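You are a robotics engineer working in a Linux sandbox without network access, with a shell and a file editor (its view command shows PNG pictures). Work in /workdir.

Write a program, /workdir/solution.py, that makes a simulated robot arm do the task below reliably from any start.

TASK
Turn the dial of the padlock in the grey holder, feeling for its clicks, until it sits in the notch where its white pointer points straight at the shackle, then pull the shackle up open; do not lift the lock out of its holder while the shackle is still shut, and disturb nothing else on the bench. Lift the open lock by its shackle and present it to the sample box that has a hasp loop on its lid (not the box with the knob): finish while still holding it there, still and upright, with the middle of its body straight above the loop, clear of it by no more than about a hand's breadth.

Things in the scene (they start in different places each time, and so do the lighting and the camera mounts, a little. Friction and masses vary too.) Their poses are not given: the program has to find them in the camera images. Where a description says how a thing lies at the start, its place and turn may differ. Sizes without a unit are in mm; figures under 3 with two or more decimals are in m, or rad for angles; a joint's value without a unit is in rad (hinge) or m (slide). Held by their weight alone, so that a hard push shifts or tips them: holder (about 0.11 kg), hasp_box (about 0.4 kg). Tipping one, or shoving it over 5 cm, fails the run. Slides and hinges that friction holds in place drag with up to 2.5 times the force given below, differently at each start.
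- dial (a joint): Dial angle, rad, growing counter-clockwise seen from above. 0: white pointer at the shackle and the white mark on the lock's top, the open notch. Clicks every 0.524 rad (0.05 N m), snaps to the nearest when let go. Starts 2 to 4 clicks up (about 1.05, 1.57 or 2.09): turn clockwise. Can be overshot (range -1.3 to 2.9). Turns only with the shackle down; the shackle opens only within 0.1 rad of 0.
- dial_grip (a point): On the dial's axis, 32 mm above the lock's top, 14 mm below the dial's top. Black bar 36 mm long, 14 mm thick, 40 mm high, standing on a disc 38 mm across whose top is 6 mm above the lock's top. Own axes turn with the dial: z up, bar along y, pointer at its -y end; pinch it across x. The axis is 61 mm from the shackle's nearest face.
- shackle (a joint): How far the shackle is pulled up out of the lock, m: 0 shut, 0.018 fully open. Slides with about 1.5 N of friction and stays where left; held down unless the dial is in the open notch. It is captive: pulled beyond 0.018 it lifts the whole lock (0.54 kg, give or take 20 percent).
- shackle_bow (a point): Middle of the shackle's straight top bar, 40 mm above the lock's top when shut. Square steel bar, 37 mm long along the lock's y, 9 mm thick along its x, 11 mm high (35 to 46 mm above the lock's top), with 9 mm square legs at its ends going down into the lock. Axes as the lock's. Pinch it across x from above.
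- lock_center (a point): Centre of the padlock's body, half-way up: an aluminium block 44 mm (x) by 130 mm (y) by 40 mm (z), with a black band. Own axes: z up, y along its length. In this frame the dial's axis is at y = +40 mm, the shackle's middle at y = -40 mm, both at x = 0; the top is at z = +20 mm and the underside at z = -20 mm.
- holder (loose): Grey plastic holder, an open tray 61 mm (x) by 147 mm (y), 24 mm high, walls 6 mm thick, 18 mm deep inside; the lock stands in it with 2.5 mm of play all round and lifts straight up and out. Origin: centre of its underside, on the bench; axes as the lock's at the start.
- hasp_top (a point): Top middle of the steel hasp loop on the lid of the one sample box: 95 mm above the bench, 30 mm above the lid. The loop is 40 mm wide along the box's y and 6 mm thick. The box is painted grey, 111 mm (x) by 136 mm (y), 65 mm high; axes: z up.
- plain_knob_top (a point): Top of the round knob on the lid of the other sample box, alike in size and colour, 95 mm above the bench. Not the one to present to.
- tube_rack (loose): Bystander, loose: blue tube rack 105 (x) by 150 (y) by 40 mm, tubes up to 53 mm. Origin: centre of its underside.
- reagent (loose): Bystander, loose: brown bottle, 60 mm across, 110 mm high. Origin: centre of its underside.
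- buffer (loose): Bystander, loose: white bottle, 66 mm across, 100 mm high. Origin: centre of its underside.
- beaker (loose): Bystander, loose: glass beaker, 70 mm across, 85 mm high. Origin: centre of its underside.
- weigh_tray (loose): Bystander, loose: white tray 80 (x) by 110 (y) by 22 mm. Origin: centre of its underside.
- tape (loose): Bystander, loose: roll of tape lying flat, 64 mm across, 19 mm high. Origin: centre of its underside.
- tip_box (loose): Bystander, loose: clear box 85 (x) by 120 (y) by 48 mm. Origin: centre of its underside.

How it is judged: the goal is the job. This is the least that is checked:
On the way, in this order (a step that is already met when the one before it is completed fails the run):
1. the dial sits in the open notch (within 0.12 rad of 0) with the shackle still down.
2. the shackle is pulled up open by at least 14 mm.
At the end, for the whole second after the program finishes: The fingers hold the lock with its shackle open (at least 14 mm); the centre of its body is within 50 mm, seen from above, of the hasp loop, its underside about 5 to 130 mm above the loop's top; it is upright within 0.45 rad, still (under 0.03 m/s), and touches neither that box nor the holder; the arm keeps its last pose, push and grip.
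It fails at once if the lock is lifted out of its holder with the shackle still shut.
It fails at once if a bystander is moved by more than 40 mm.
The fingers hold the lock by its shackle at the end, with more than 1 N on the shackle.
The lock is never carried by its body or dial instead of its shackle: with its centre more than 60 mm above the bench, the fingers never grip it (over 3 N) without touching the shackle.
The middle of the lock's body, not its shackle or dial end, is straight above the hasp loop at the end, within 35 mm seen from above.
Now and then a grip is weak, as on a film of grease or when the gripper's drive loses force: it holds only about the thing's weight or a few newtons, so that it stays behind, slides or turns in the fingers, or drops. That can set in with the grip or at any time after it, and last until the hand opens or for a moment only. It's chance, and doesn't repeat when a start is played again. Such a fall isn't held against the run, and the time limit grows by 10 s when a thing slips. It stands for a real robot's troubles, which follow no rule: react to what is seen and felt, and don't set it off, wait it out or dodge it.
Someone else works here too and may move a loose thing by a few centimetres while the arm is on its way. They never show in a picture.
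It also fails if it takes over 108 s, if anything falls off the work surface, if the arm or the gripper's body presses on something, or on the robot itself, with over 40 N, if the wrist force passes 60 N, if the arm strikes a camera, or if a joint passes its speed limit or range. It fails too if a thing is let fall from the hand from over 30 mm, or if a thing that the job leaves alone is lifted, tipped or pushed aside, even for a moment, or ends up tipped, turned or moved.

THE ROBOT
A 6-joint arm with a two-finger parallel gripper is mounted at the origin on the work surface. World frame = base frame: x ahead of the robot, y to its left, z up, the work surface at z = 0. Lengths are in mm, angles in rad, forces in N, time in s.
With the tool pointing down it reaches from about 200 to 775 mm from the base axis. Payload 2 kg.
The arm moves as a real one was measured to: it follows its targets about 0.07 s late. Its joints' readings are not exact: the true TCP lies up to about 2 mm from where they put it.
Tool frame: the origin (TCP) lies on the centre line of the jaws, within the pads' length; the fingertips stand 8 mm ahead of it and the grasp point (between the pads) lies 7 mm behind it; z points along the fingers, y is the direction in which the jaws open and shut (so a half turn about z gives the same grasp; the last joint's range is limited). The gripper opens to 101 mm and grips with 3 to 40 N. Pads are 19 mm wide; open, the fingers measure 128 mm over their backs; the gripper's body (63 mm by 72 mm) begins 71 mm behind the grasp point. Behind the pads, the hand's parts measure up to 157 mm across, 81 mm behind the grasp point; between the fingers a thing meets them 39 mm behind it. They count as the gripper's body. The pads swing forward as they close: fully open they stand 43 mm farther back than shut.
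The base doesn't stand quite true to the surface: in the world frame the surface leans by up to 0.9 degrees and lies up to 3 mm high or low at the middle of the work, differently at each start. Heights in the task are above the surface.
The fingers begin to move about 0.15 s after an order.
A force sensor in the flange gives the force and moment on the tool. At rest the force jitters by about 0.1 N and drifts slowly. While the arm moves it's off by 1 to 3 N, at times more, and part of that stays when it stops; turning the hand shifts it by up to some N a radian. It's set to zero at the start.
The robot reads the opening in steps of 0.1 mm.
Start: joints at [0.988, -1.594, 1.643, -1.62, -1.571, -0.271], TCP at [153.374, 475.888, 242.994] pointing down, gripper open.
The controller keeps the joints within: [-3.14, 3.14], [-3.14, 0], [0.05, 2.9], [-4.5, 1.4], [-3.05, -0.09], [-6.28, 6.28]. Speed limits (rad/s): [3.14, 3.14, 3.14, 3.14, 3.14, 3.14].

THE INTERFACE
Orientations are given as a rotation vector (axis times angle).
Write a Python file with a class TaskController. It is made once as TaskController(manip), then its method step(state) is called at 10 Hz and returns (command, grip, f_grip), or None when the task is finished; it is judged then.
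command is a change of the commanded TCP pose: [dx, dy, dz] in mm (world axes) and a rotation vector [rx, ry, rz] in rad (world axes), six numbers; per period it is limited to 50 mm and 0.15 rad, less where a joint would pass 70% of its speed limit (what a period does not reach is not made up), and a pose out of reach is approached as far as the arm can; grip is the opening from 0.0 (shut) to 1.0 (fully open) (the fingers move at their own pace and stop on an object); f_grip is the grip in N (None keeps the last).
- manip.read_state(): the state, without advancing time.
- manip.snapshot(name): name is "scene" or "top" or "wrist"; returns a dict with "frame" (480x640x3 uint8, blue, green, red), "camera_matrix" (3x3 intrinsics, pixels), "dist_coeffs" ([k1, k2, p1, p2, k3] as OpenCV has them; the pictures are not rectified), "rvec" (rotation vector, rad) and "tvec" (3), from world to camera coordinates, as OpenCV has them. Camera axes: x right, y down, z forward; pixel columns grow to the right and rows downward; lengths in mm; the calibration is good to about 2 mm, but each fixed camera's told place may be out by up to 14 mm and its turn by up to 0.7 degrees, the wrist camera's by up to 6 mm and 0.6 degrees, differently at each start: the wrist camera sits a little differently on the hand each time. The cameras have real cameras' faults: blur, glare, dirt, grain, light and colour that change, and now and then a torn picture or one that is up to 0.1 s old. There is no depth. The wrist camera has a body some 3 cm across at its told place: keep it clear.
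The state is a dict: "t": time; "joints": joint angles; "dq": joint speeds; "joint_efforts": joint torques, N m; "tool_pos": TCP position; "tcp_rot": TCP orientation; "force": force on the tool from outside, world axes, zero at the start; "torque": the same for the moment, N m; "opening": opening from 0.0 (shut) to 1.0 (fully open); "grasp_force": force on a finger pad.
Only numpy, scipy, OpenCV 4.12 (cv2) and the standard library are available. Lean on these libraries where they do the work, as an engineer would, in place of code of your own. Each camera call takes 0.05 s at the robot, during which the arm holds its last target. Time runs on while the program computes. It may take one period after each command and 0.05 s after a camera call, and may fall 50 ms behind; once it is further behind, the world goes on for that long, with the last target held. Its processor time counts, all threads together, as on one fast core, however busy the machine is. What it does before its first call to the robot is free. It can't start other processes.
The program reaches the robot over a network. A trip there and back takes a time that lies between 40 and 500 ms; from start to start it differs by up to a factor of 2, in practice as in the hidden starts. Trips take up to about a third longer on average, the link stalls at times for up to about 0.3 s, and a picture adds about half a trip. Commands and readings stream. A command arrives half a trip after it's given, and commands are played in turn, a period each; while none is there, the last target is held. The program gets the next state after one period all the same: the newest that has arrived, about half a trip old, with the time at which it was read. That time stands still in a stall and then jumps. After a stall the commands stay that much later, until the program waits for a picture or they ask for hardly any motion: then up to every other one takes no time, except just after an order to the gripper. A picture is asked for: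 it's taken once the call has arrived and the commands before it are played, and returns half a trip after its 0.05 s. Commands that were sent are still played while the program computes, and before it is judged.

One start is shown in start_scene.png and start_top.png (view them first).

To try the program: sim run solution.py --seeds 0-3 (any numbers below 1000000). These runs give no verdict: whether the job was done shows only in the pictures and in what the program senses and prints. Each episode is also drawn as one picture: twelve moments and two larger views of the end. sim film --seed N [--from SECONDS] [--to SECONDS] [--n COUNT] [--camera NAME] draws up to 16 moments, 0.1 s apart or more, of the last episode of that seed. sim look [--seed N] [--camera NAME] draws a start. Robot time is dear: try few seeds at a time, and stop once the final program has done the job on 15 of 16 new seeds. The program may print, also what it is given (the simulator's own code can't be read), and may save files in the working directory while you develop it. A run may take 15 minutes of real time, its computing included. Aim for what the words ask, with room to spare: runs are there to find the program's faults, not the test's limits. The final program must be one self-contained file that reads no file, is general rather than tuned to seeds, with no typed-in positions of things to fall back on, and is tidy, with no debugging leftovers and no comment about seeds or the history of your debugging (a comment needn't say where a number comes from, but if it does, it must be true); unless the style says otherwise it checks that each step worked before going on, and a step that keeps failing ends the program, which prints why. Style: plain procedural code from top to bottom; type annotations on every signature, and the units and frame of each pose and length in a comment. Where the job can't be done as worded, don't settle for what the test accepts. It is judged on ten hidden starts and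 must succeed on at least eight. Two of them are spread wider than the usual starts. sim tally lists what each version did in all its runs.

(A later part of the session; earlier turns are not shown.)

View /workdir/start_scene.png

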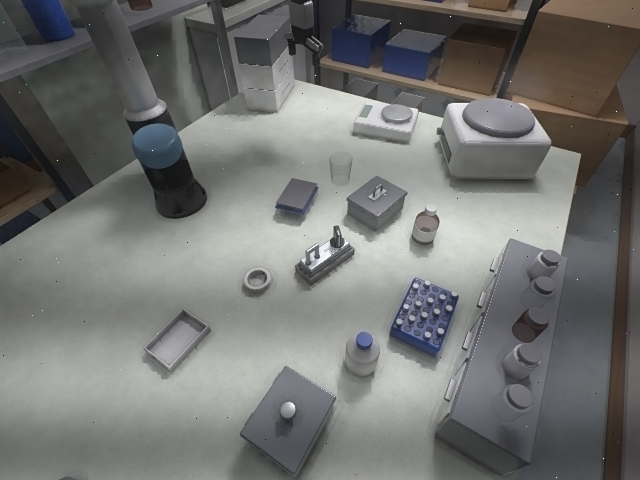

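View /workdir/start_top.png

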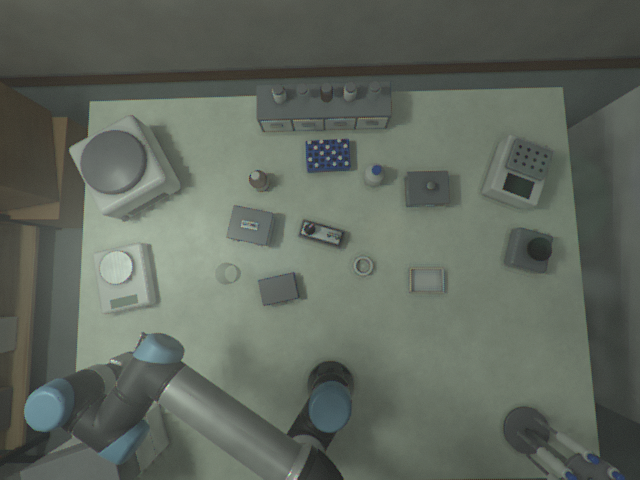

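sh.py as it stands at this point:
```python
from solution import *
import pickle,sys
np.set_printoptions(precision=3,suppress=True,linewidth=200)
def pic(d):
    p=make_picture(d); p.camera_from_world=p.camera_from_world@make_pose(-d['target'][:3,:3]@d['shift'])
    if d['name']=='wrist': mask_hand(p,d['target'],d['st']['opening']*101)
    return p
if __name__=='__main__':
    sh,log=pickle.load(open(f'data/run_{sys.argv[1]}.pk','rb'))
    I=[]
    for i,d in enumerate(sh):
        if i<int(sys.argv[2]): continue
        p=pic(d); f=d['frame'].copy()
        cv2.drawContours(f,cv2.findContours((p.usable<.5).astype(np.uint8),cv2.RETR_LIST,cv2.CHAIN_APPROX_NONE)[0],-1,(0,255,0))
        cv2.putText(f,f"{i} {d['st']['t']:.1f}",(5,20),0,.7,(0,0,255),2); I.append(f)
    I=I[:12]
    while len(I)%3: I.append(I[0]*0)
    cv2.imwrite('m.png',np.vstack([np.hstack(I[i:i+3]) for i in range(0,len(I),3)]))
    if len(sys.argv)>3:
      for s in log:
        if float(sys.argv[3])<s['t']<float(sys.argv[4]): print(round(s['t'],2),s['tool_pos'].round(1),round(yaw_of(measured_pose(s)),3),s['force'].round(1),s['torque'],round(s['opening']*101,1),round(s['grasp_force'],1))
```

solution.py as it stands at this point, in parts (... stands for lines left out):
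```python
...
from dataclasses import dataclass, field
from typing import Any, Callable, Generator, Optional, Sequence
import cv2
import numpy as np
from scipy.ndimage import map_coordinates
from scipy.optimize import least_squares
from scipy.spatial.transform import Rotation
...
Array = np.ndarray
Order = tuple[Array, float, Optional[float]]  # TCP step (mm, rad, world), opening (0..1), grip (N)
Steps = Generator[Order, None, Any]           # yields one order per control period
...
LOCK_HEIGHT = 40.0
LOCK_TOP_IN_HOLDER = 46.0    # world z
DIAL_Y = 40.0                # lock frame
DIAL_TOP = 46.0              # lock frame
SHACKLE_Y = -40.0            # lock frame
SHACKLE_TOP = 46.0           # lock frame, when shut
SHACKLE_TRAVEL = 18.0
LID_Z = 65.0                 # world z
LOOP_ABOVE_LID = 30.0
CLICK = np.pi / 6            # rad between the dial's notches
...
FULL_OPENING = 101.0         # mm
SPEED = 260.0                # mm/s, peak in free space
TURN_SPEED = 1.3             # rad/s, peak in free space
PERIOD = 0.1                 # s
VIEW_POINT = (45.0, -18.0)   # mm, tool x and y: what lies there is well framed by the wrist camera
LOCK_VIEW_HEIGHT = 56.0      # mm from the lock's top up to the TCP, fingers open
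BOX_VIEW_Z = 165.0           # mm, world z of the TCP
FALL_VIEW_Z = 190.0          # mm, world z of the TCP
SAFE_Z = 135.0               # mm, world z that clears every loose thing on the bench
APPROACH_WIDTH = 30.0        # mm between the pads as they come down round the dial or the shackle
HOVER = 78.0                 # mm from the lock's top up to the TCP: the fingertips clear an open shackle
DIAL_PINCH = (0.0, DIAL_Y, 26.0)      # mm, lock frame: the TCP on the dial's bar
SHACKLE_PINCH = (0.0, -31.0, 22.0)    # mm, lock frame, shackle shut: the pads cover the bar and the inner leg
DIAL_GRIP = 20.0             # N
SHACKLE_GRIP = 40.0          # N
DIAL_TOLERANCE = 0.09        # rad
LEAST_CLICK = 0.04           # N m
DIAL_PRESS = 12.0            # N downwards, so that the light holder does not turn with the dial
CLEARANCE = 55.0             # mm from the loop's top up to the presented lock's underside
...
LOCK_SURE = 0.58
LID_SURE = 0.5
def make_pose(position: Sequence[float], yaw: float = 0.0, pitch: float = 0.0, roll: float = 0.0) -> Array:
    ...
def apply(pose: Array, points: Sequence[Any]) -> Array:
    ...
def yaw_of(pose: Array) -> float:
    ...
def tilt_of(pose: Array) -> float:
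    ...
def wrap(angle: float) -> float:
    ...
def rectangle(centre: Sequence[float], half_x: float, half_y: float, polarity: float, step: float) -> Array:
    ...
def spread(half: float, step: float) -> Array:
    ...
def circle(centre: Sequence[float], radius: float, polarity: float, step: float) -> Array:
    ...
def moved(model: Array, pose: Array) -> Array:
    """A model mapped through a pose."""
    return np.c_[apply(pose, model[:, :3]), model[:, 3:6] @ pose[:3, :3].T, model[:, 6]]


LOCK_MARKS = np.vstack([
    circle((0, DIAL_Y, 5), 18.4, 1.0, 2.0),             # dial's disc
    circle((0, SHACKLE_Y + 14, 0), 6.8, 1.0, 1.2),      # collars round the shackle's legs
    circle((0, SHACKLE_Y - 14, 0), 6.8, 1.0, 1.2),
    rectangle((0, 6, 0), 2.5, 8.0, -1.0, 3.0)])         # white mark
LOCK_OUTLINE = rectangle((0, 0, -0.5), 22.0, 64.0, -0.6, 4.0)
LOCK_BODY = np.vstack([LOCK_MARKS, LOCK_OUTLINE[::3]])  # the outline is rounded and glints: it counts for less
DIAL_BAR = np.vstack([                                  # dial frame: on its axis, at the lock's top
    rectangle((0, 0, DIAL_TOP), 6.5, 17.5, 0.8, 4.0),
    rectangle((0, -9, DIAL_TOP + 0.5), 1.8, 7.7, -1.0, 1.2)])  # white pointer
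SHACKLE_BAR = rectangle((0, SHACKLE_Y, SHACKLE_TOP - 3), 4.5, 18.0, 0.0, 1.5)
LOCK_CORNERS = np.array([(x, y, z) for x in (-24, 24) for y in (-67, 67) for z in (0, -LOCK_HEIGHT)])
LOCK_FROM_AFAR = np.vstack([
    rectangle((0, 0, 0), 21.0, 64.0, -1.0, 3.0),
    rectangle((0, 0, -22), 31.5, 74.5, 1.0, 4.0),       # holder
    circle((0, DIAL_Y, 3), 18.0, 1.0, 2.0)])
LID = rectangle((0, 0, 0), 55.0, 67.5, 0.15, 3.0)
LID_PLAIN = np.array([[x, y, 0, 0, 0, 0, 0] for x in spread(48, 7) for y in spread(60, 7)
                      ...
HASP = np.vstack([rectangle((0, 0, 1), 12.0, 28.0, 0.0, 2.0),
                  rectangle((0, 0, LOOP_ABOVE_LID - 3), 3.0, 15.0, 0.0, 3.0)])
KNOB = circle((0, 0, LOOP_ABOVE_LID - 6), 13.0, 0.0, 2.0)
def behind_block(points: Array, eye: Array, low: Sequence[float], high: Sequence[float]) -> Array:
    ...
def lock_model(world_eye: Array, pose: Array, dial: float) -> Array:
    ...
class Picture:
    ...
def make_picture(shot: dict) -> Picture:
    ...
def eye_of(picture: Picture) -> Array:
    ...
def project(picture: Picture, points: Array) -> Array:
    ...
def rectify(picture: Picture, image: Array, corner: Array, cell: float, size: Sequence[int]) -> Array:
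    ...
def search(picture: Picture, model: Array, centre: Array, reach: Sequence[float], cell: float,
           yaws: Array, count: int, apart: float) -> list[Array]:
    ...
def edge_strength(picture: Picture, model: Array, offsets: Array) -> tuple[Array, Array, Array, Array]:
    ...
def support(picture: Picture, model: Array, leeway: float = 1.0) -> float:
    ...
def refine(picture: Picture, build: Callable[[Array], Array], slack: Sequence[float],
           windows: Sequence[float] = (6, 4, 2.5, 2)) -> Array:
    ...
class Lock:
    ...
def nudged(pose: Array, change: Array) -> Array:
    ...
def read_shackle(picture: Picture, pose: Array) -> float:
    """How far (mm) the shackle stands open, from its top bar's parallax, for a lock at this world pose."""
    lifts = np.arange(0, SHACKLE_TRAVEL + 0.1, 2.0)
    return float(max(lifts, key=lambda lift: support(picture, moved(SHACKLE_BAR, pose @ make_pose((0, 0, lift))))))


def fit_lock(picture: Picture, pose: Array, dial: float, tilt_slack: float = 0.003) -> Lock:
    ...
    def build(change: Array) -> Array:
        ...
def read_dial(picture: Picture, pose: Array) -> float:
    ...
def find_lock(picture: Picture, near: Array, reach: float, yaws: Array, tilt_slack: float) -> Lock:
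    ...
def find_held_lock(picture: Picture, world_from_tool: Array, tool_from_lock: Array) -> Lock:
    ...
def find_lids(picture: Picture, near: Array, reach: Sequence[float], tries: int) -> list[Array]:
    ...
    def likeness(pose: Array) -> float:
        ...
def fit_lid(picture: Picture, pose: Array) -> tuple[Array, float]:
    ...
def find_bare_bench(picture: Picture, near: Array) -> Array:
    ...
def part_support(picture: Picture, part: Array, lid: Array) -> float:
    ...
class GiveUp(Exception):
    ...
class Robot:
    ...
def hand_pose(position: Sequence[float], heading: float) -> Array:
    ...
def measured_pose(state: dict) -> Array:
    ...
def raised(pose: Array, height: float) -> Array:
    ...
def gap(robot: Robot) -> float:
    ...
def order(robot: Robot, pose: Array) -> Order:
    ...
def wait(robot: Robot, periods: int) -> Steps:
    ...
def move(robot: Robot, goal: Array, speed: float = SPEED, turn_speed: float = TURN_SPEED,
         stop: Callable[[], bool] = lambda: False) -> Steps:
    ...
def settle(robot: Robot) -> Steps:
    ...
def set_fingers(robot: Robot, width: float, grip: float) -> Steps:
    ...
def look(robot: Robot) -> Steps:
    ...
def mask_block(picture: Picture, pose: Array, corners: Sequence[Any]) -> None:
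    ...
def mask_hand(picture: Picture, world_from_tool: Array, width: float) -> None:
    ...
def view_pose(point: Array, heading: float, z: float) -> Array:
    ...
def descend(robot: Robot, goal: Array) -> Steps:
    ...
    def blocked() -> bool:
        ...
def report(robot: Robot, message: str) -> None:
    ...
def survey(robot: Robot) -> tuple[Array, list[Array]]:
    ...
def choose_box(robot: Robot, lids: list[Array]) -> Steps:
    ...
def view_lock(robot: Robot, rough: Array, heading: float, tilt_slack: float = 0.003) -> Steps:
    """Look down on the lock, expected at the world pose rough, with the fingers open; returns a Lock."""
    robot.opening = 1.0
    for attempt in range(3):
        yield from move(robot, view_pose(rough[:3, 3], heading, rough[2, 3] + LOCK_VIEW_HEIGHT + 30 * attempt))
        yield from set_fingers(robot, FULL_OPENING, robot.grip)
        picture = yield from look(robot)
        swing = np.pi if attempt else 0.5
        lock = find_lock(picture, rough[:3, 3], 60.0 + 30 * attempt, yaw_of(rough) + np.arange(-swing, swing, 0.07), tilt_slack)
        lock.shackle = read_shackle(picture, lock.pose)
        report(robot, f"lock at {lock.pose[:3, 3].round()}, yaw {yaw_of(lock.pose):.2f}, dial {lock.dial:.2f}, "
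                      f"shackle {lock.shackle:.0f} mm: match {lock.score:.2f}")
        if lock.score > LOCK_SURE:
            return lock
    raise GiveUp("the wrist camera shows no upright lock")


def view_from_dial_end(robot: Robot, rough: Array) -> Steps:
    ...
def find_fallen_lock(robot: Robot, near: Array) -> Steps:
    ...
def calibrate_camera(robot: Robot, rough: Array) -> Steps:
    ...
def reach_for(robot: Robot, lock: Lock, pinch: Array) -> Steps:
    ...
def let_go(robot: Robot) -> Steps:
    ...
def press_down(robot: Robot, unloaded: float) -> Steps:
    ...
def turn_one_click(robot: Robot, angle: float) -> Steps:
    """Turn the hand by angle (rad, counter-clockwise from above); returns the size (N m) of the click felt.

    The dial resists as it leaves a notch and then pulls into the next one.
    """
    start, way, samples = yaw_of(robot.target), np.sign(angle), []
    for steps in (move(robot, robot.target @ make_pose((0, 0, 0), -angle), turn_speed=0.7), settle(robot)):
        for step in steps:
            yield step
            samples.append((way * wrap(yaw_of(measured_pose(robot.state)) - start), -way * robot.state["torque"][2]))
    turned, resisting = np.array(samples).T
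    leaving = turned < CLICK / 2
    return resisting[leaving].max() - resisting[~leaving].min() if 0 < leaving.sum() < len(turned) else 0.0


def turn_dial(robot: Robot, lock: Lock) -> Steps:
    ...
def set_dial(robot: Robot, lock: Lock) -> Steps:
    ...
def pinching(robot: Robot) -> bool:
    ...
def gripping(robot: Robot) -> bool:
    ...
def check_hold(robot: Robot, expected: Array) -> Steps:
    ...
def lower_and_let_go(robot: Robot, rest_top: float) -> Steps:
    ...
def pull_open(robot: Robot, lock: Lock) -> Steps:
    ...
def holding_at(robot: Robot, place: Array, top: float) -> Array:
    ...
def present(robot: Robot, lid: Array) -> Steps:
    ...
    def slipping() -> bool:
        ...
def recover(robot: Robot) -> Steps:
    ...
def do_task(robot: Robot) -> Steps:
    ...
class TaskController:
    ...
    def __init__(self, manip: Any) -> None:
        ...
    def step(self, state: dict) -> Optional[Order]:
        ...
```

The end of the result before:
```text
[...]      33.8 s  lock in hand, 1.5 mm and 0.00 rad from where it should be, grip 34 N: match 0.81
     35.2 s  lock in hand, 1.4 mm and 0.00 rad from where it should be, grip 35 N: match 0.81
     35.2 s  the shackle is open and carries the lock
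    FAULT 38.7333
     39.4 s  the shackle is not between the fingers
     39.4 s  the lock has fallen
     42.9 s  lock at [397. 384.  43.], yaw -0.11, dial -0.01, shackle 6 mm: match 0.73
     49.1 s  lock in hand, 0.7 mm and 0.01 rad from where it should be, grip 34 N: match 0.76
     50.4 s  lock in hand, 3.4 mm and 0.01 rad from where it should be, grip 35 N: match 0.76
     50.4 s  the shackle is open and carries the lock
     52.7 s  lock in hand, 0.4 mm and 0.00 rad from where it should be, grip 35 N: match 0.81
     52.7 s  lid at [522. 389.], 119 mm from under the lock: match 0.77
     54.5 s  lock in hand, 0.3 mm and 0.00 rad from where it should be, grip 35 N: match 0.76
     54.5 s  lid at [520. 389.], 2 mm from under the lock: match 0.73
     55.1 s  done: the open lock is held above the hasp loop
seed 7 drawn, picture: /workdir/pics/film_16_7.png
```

```bash
cd /workdir; cat > t_s.py <<'E'
from sh import *
import glob
I=[]
for s in (5,6,7,2,3,9,27):
    sh,log=pickle.load(open(f'data/run_{s}.pk','rb'))
    for d in sh:
        if d['name']!='wrist' or d['st']['opening']<.95 or d['target'][2,3]>125: continue
        p=pic(d); c=apply(d['target'],[45,-18,0]); c[2]=44
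        L=find_lock(p,c,70,np.arange(0,6.28,.07),.003)
        if abs(wrap(yaw_of(d['target'])-yaw_of(L.pose)-np.pi/2))>.8: continue
        pickle.dump((d,L),open(f'data/sv_{s}_{int(d["st"]["t"])}.pk','wb'))
        u=project(p,apply(L.pose,[[0,-20,30]]))[0]; c0=u-[45,125]
        f=cv2.warpAffine(d['frame'],np.array([[2.6,0,-2.6*c0[0]],[0,2.6,-2.6*c0[1]]]),(234,600),flags=cv2.INTER_CUBIC)
        for e,col in ((0,(0,0,255)),(18,(0,255,0))):
            for v in (project(p,apply(L.pose,SHACKLE_BAR[::2,:3]+[0,0,e]))-c0)*2.6: cv2.circle(f,tuple(v.round().astype(int)),0,col)
        cv2.putText(f,f"{s} {d['st']['t']:.0f} {L.dial:.2f}",(5,20),0,.6,(0,0,255),2); I.append(f)
while len(I)%8: I.append(I[0]*0)
cv2.imwrite('m.png',np.vstack([np.hstack(I[i:i+8]) for i in range(0,len(I),8)]))
E
python3 t_s.py
```

View /workdir/m.png

View /workdir/pics/film_15_6.png

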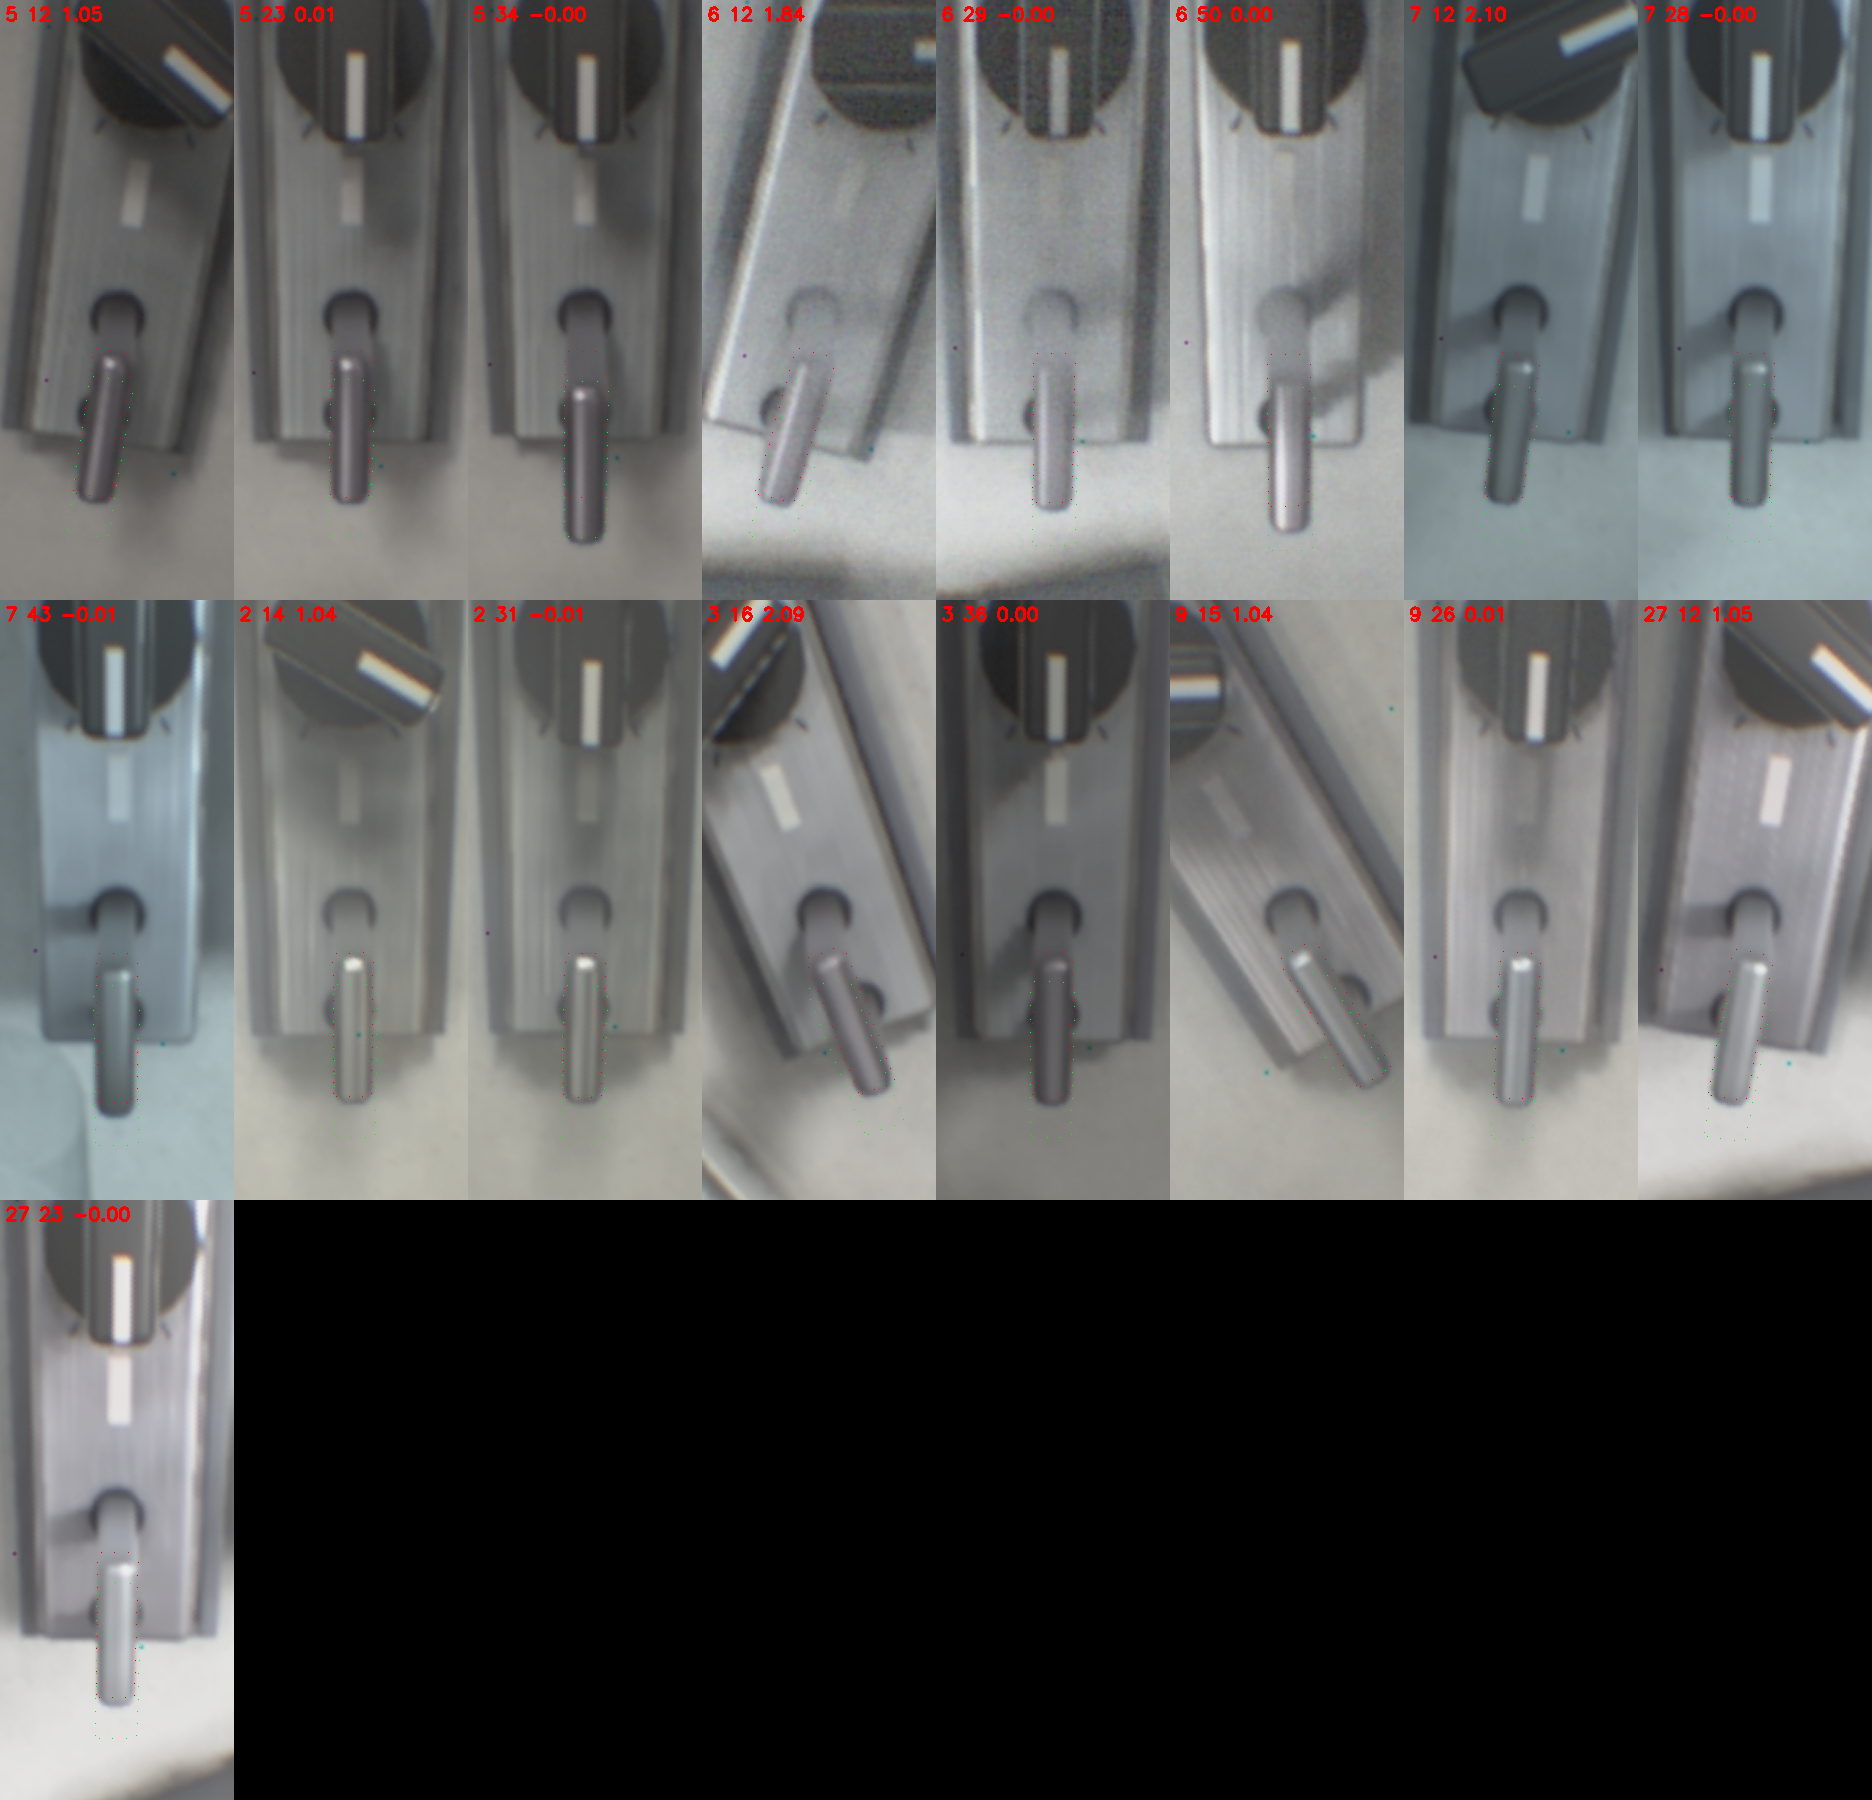

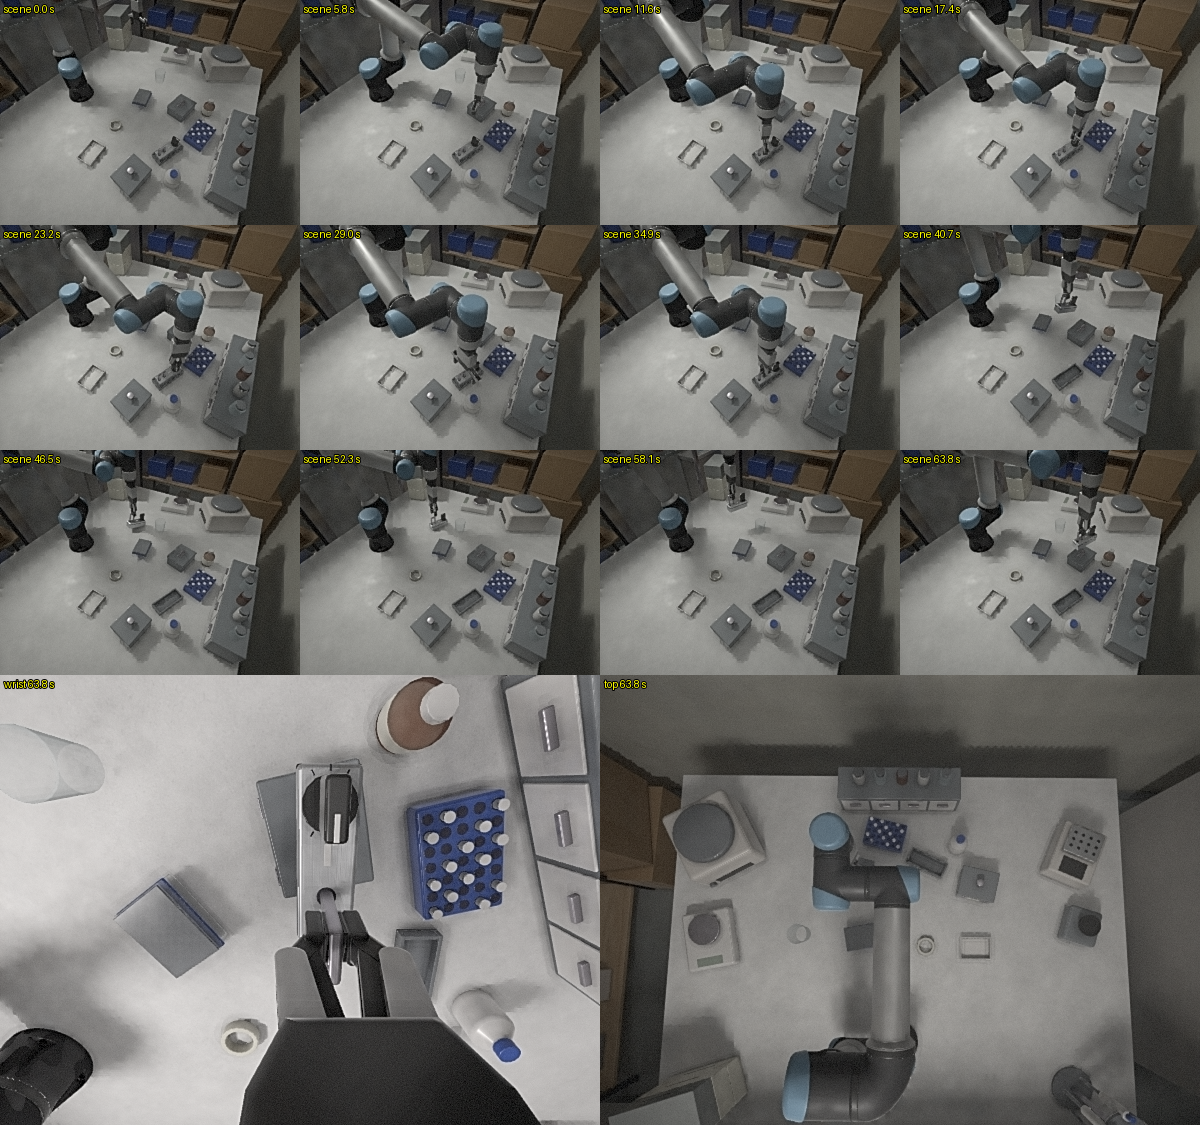

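```bash
cd /workdir; python3 - <<'E'
s=open('p1.py').read()
s=s.replace("""SHACKLE_BAR = rectangle((0, SHACKLE_Y, SHACKLE_TOP - 3), 4.5, 18.0, 0.0, 1.5)
""","""SHACKLE_END = np.array(                                 # outer end of the shut shackle's top bar
    [[x, SHACKLE_Y - 18.5, SHACKLE_TOP - 1.5, 0, -1, 0, 0.3] for x in spread(3.0, 0.5)]
    + [[4.5 * side, SHACKLE_Y - 13 + y, SHACKLE_TOP - 3, side, 0, 0, 0.3] for y in spread(4, 2) for side in (-1, 1)])
""")
s=s.replace('''from its top bar's parallax, for a lock at this world pose."""
    lifts = np.arange(0, SHACKLE_TRAVEL + 0.1, 2.0)''','''from its parallax seen from the dial's end of a lock at this world pose."""
    lifts = np.arange(0, SHACKLE_TRAVEL + 0.1)''').replace("moved(SHACKLE_BAR,","moved(SHACKLE_END,")
open('p1.py','w').write(s)
s=open('p2.py').read()
s=s.replace("""        lock.shackle = read_shackle(picture, lock.pose)
""","""        if abs(lock.dial) < DIAL_TOLERANCE:  # in any other notch the shackle is held down
            lock.shackle = read_shackle(picture, lock.pose)
""")
s=s.replace("leaving = turned < CLICK / 2","leaving = turned < abs(angle) / 2")
open('p2.py','w').write(s)
E
cat p1.py p2.py > solution.py; cat > t_s.py <<'E'
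from sh import *
import glob
rng=np.random.default_rng(0)
for f in sorted(glob.glob('data/sv_*')):
    d,L=pickle.load(open(f,'rb')); p=pic(d); c=L.pose[:3,3]; y=yaw_of(L.pose); o=[]
    flip=find_lock(p,c,60,y+np.pi+np.arange(-.5,.5,.07),.003).score
    away=find_lock(p,c+apply(L.pose,[150,0,0])-L.pose[:3,3],60,np.arange(0,6.28,.07),.2).score
    sh_=fit_lock(p,L.pose@make_pose((0,15,0)),L.dial); sx=fit_lock(p,L.pose@make_pose((14,0,0)),L.dial)
    e=dict(d); g=cv2.GaussianBlur(d['frame'].astype(float),(0,0),1.3)*.6+60+rng.normal(0,4,d['frame'].shape); e['frame']=g.clip(0,255).astype(np.uint8)
    q=pic(e); D=find_lock(q,c+[20,10,0],60,np.arange(0,6.28,.07),.003)
    print(f,read_shackle(p,L.pose),np.array([L.score,flip,away,sh_.score,sx.score]),'degraded',round(D.score,2),(D.pose-L.pose)[:3,3].round(1),round(D.dial-L.dial,2),read_shackle(q,D.pose))
I=[]
for s in (5,6,7,2,3,9,27):
    sh,log=pickle.load(open(f'data/run_{s}.pk','rb'))
    for d in [d for d in sh if d['name']=='wrist' and d['target'][2,3]>200][-2:]:
        p=pic(d); T=d['target']@np.linalg.inv(hand_pose((0,-31,40),np.pi/2)); mask_block(p,T,LOCK_CORNERS)
        b=find_bare_bench(p,T[:3,3]); f=d['frame'].copy()
        cv2.polylines(f,[project(p,circle(b,80,0,5)[:,:3]).astype(int)],1,(0,0,255),2); I.append(cv2.resize(f,(480,360)))
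cv2.imwrite('m.png',np.vstack([np.hstack(I[i:i+4]) for i in range(0,12,4)]))
E
python3 t_s.py
```

View /workdir/m.png

```text
data/sv_27_12.pk 0.0 [0.765 0.374 0.21  0.282 0.241] degraded 0.59 [-0.2  0.  -0.4] -0.02 2.0
data/sv_27_23.pk 2.0 [0.773 0.288 0.215 0.279 0.383] degraded 0.59 [-0.1  0.1  0.1] 0.01 2.0
data/sv_2_13.pk 2.0 [0.691 0.371 0.293 0.225 0.229] degraded 0.5 [-0.   0.2  0.9] -0.02 0.0
data/sv_2_30.pk 1.0 [0.691 0.249 0.292 0.252 0.339] degraded 0.48 [-0.1  0.1  0.4] -0.0 2.0
data/sv_3_15.pk 1.0 [0.802 0.399 0.186 0.217 0.251] degraded 0.62 [-0.1 -0.1 -0.3] 0.02 1.0
data/sv_3_36.pk 2.0 [0.786 0.333 0.206 0.27  0.293] degraded 0.55 [-0.1  0.1  0.2] -0.01 3.0
data/sv_5_11.pk 0.0 [0.778 0.431 0.364 0.27  0.241] degraded 0.57 [ 0.   0.  -0.2] -0.01 2.0
data/sv_5_23.pk 0.0 [0.789 0.374 0.362 0.283 0.395] degraded 0.57 [ 0.1  0.1 -0.7] -0.01 1.0
data/sv_5_33.pk 18.0 [0.775 0.404 0.331 0.254 0.373] degraded 0.56 [-0.1  0.  -0.1] -0.0 18.0
data/sv_6_12.pk 1.0 [0.748 0.43  0.261 0.319 0.167] degraded 0.57 [-0.   0.1  0.7] -0.0 2.0
data/sv_6_28.pk 2.0 [0.736 0.417 0.284 0.358 0.344] degraded 0.56 [0.1 0.1 0.5] 0.01 2.0
data/sv_6_50.pk 9.0 [0.649 0.295 0.153 0.326 0.298] degraded 0.48 [0.1 0.1 0.6] 0.0 10.0
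data/sv_7_11.pk 0.0 [0.774 0.349 0.375 0.289 0.137] degraded 0.57 [-0.  -0.  -0.6] 0.0 0.0
data/sv_7_27.pk 0.0 [0.793 0.32  0.313 0.289 0.331] degraded 0.6 [-0.1  0.  -0.4] 0.01 1.0
data/sv_7_42.pk 3.0 [0.729 0.231 0.223 0.306 0.313] degraded 0.55 [-0.   0.1 -0.3] 0.01 4.0
data/sv_9_14.pk 0.0 [0.711 0.366 0.189 0.245 0.241] degraded 0.52 [-0.2  0.1 -0.8] -0.01 2.0
data/sv_9_26.pk 1.0 [0.715 0.272 0.365 0.25  0.347] degraded 0.53 [ 0.  -0.   0.5] -0.0 3.0
```

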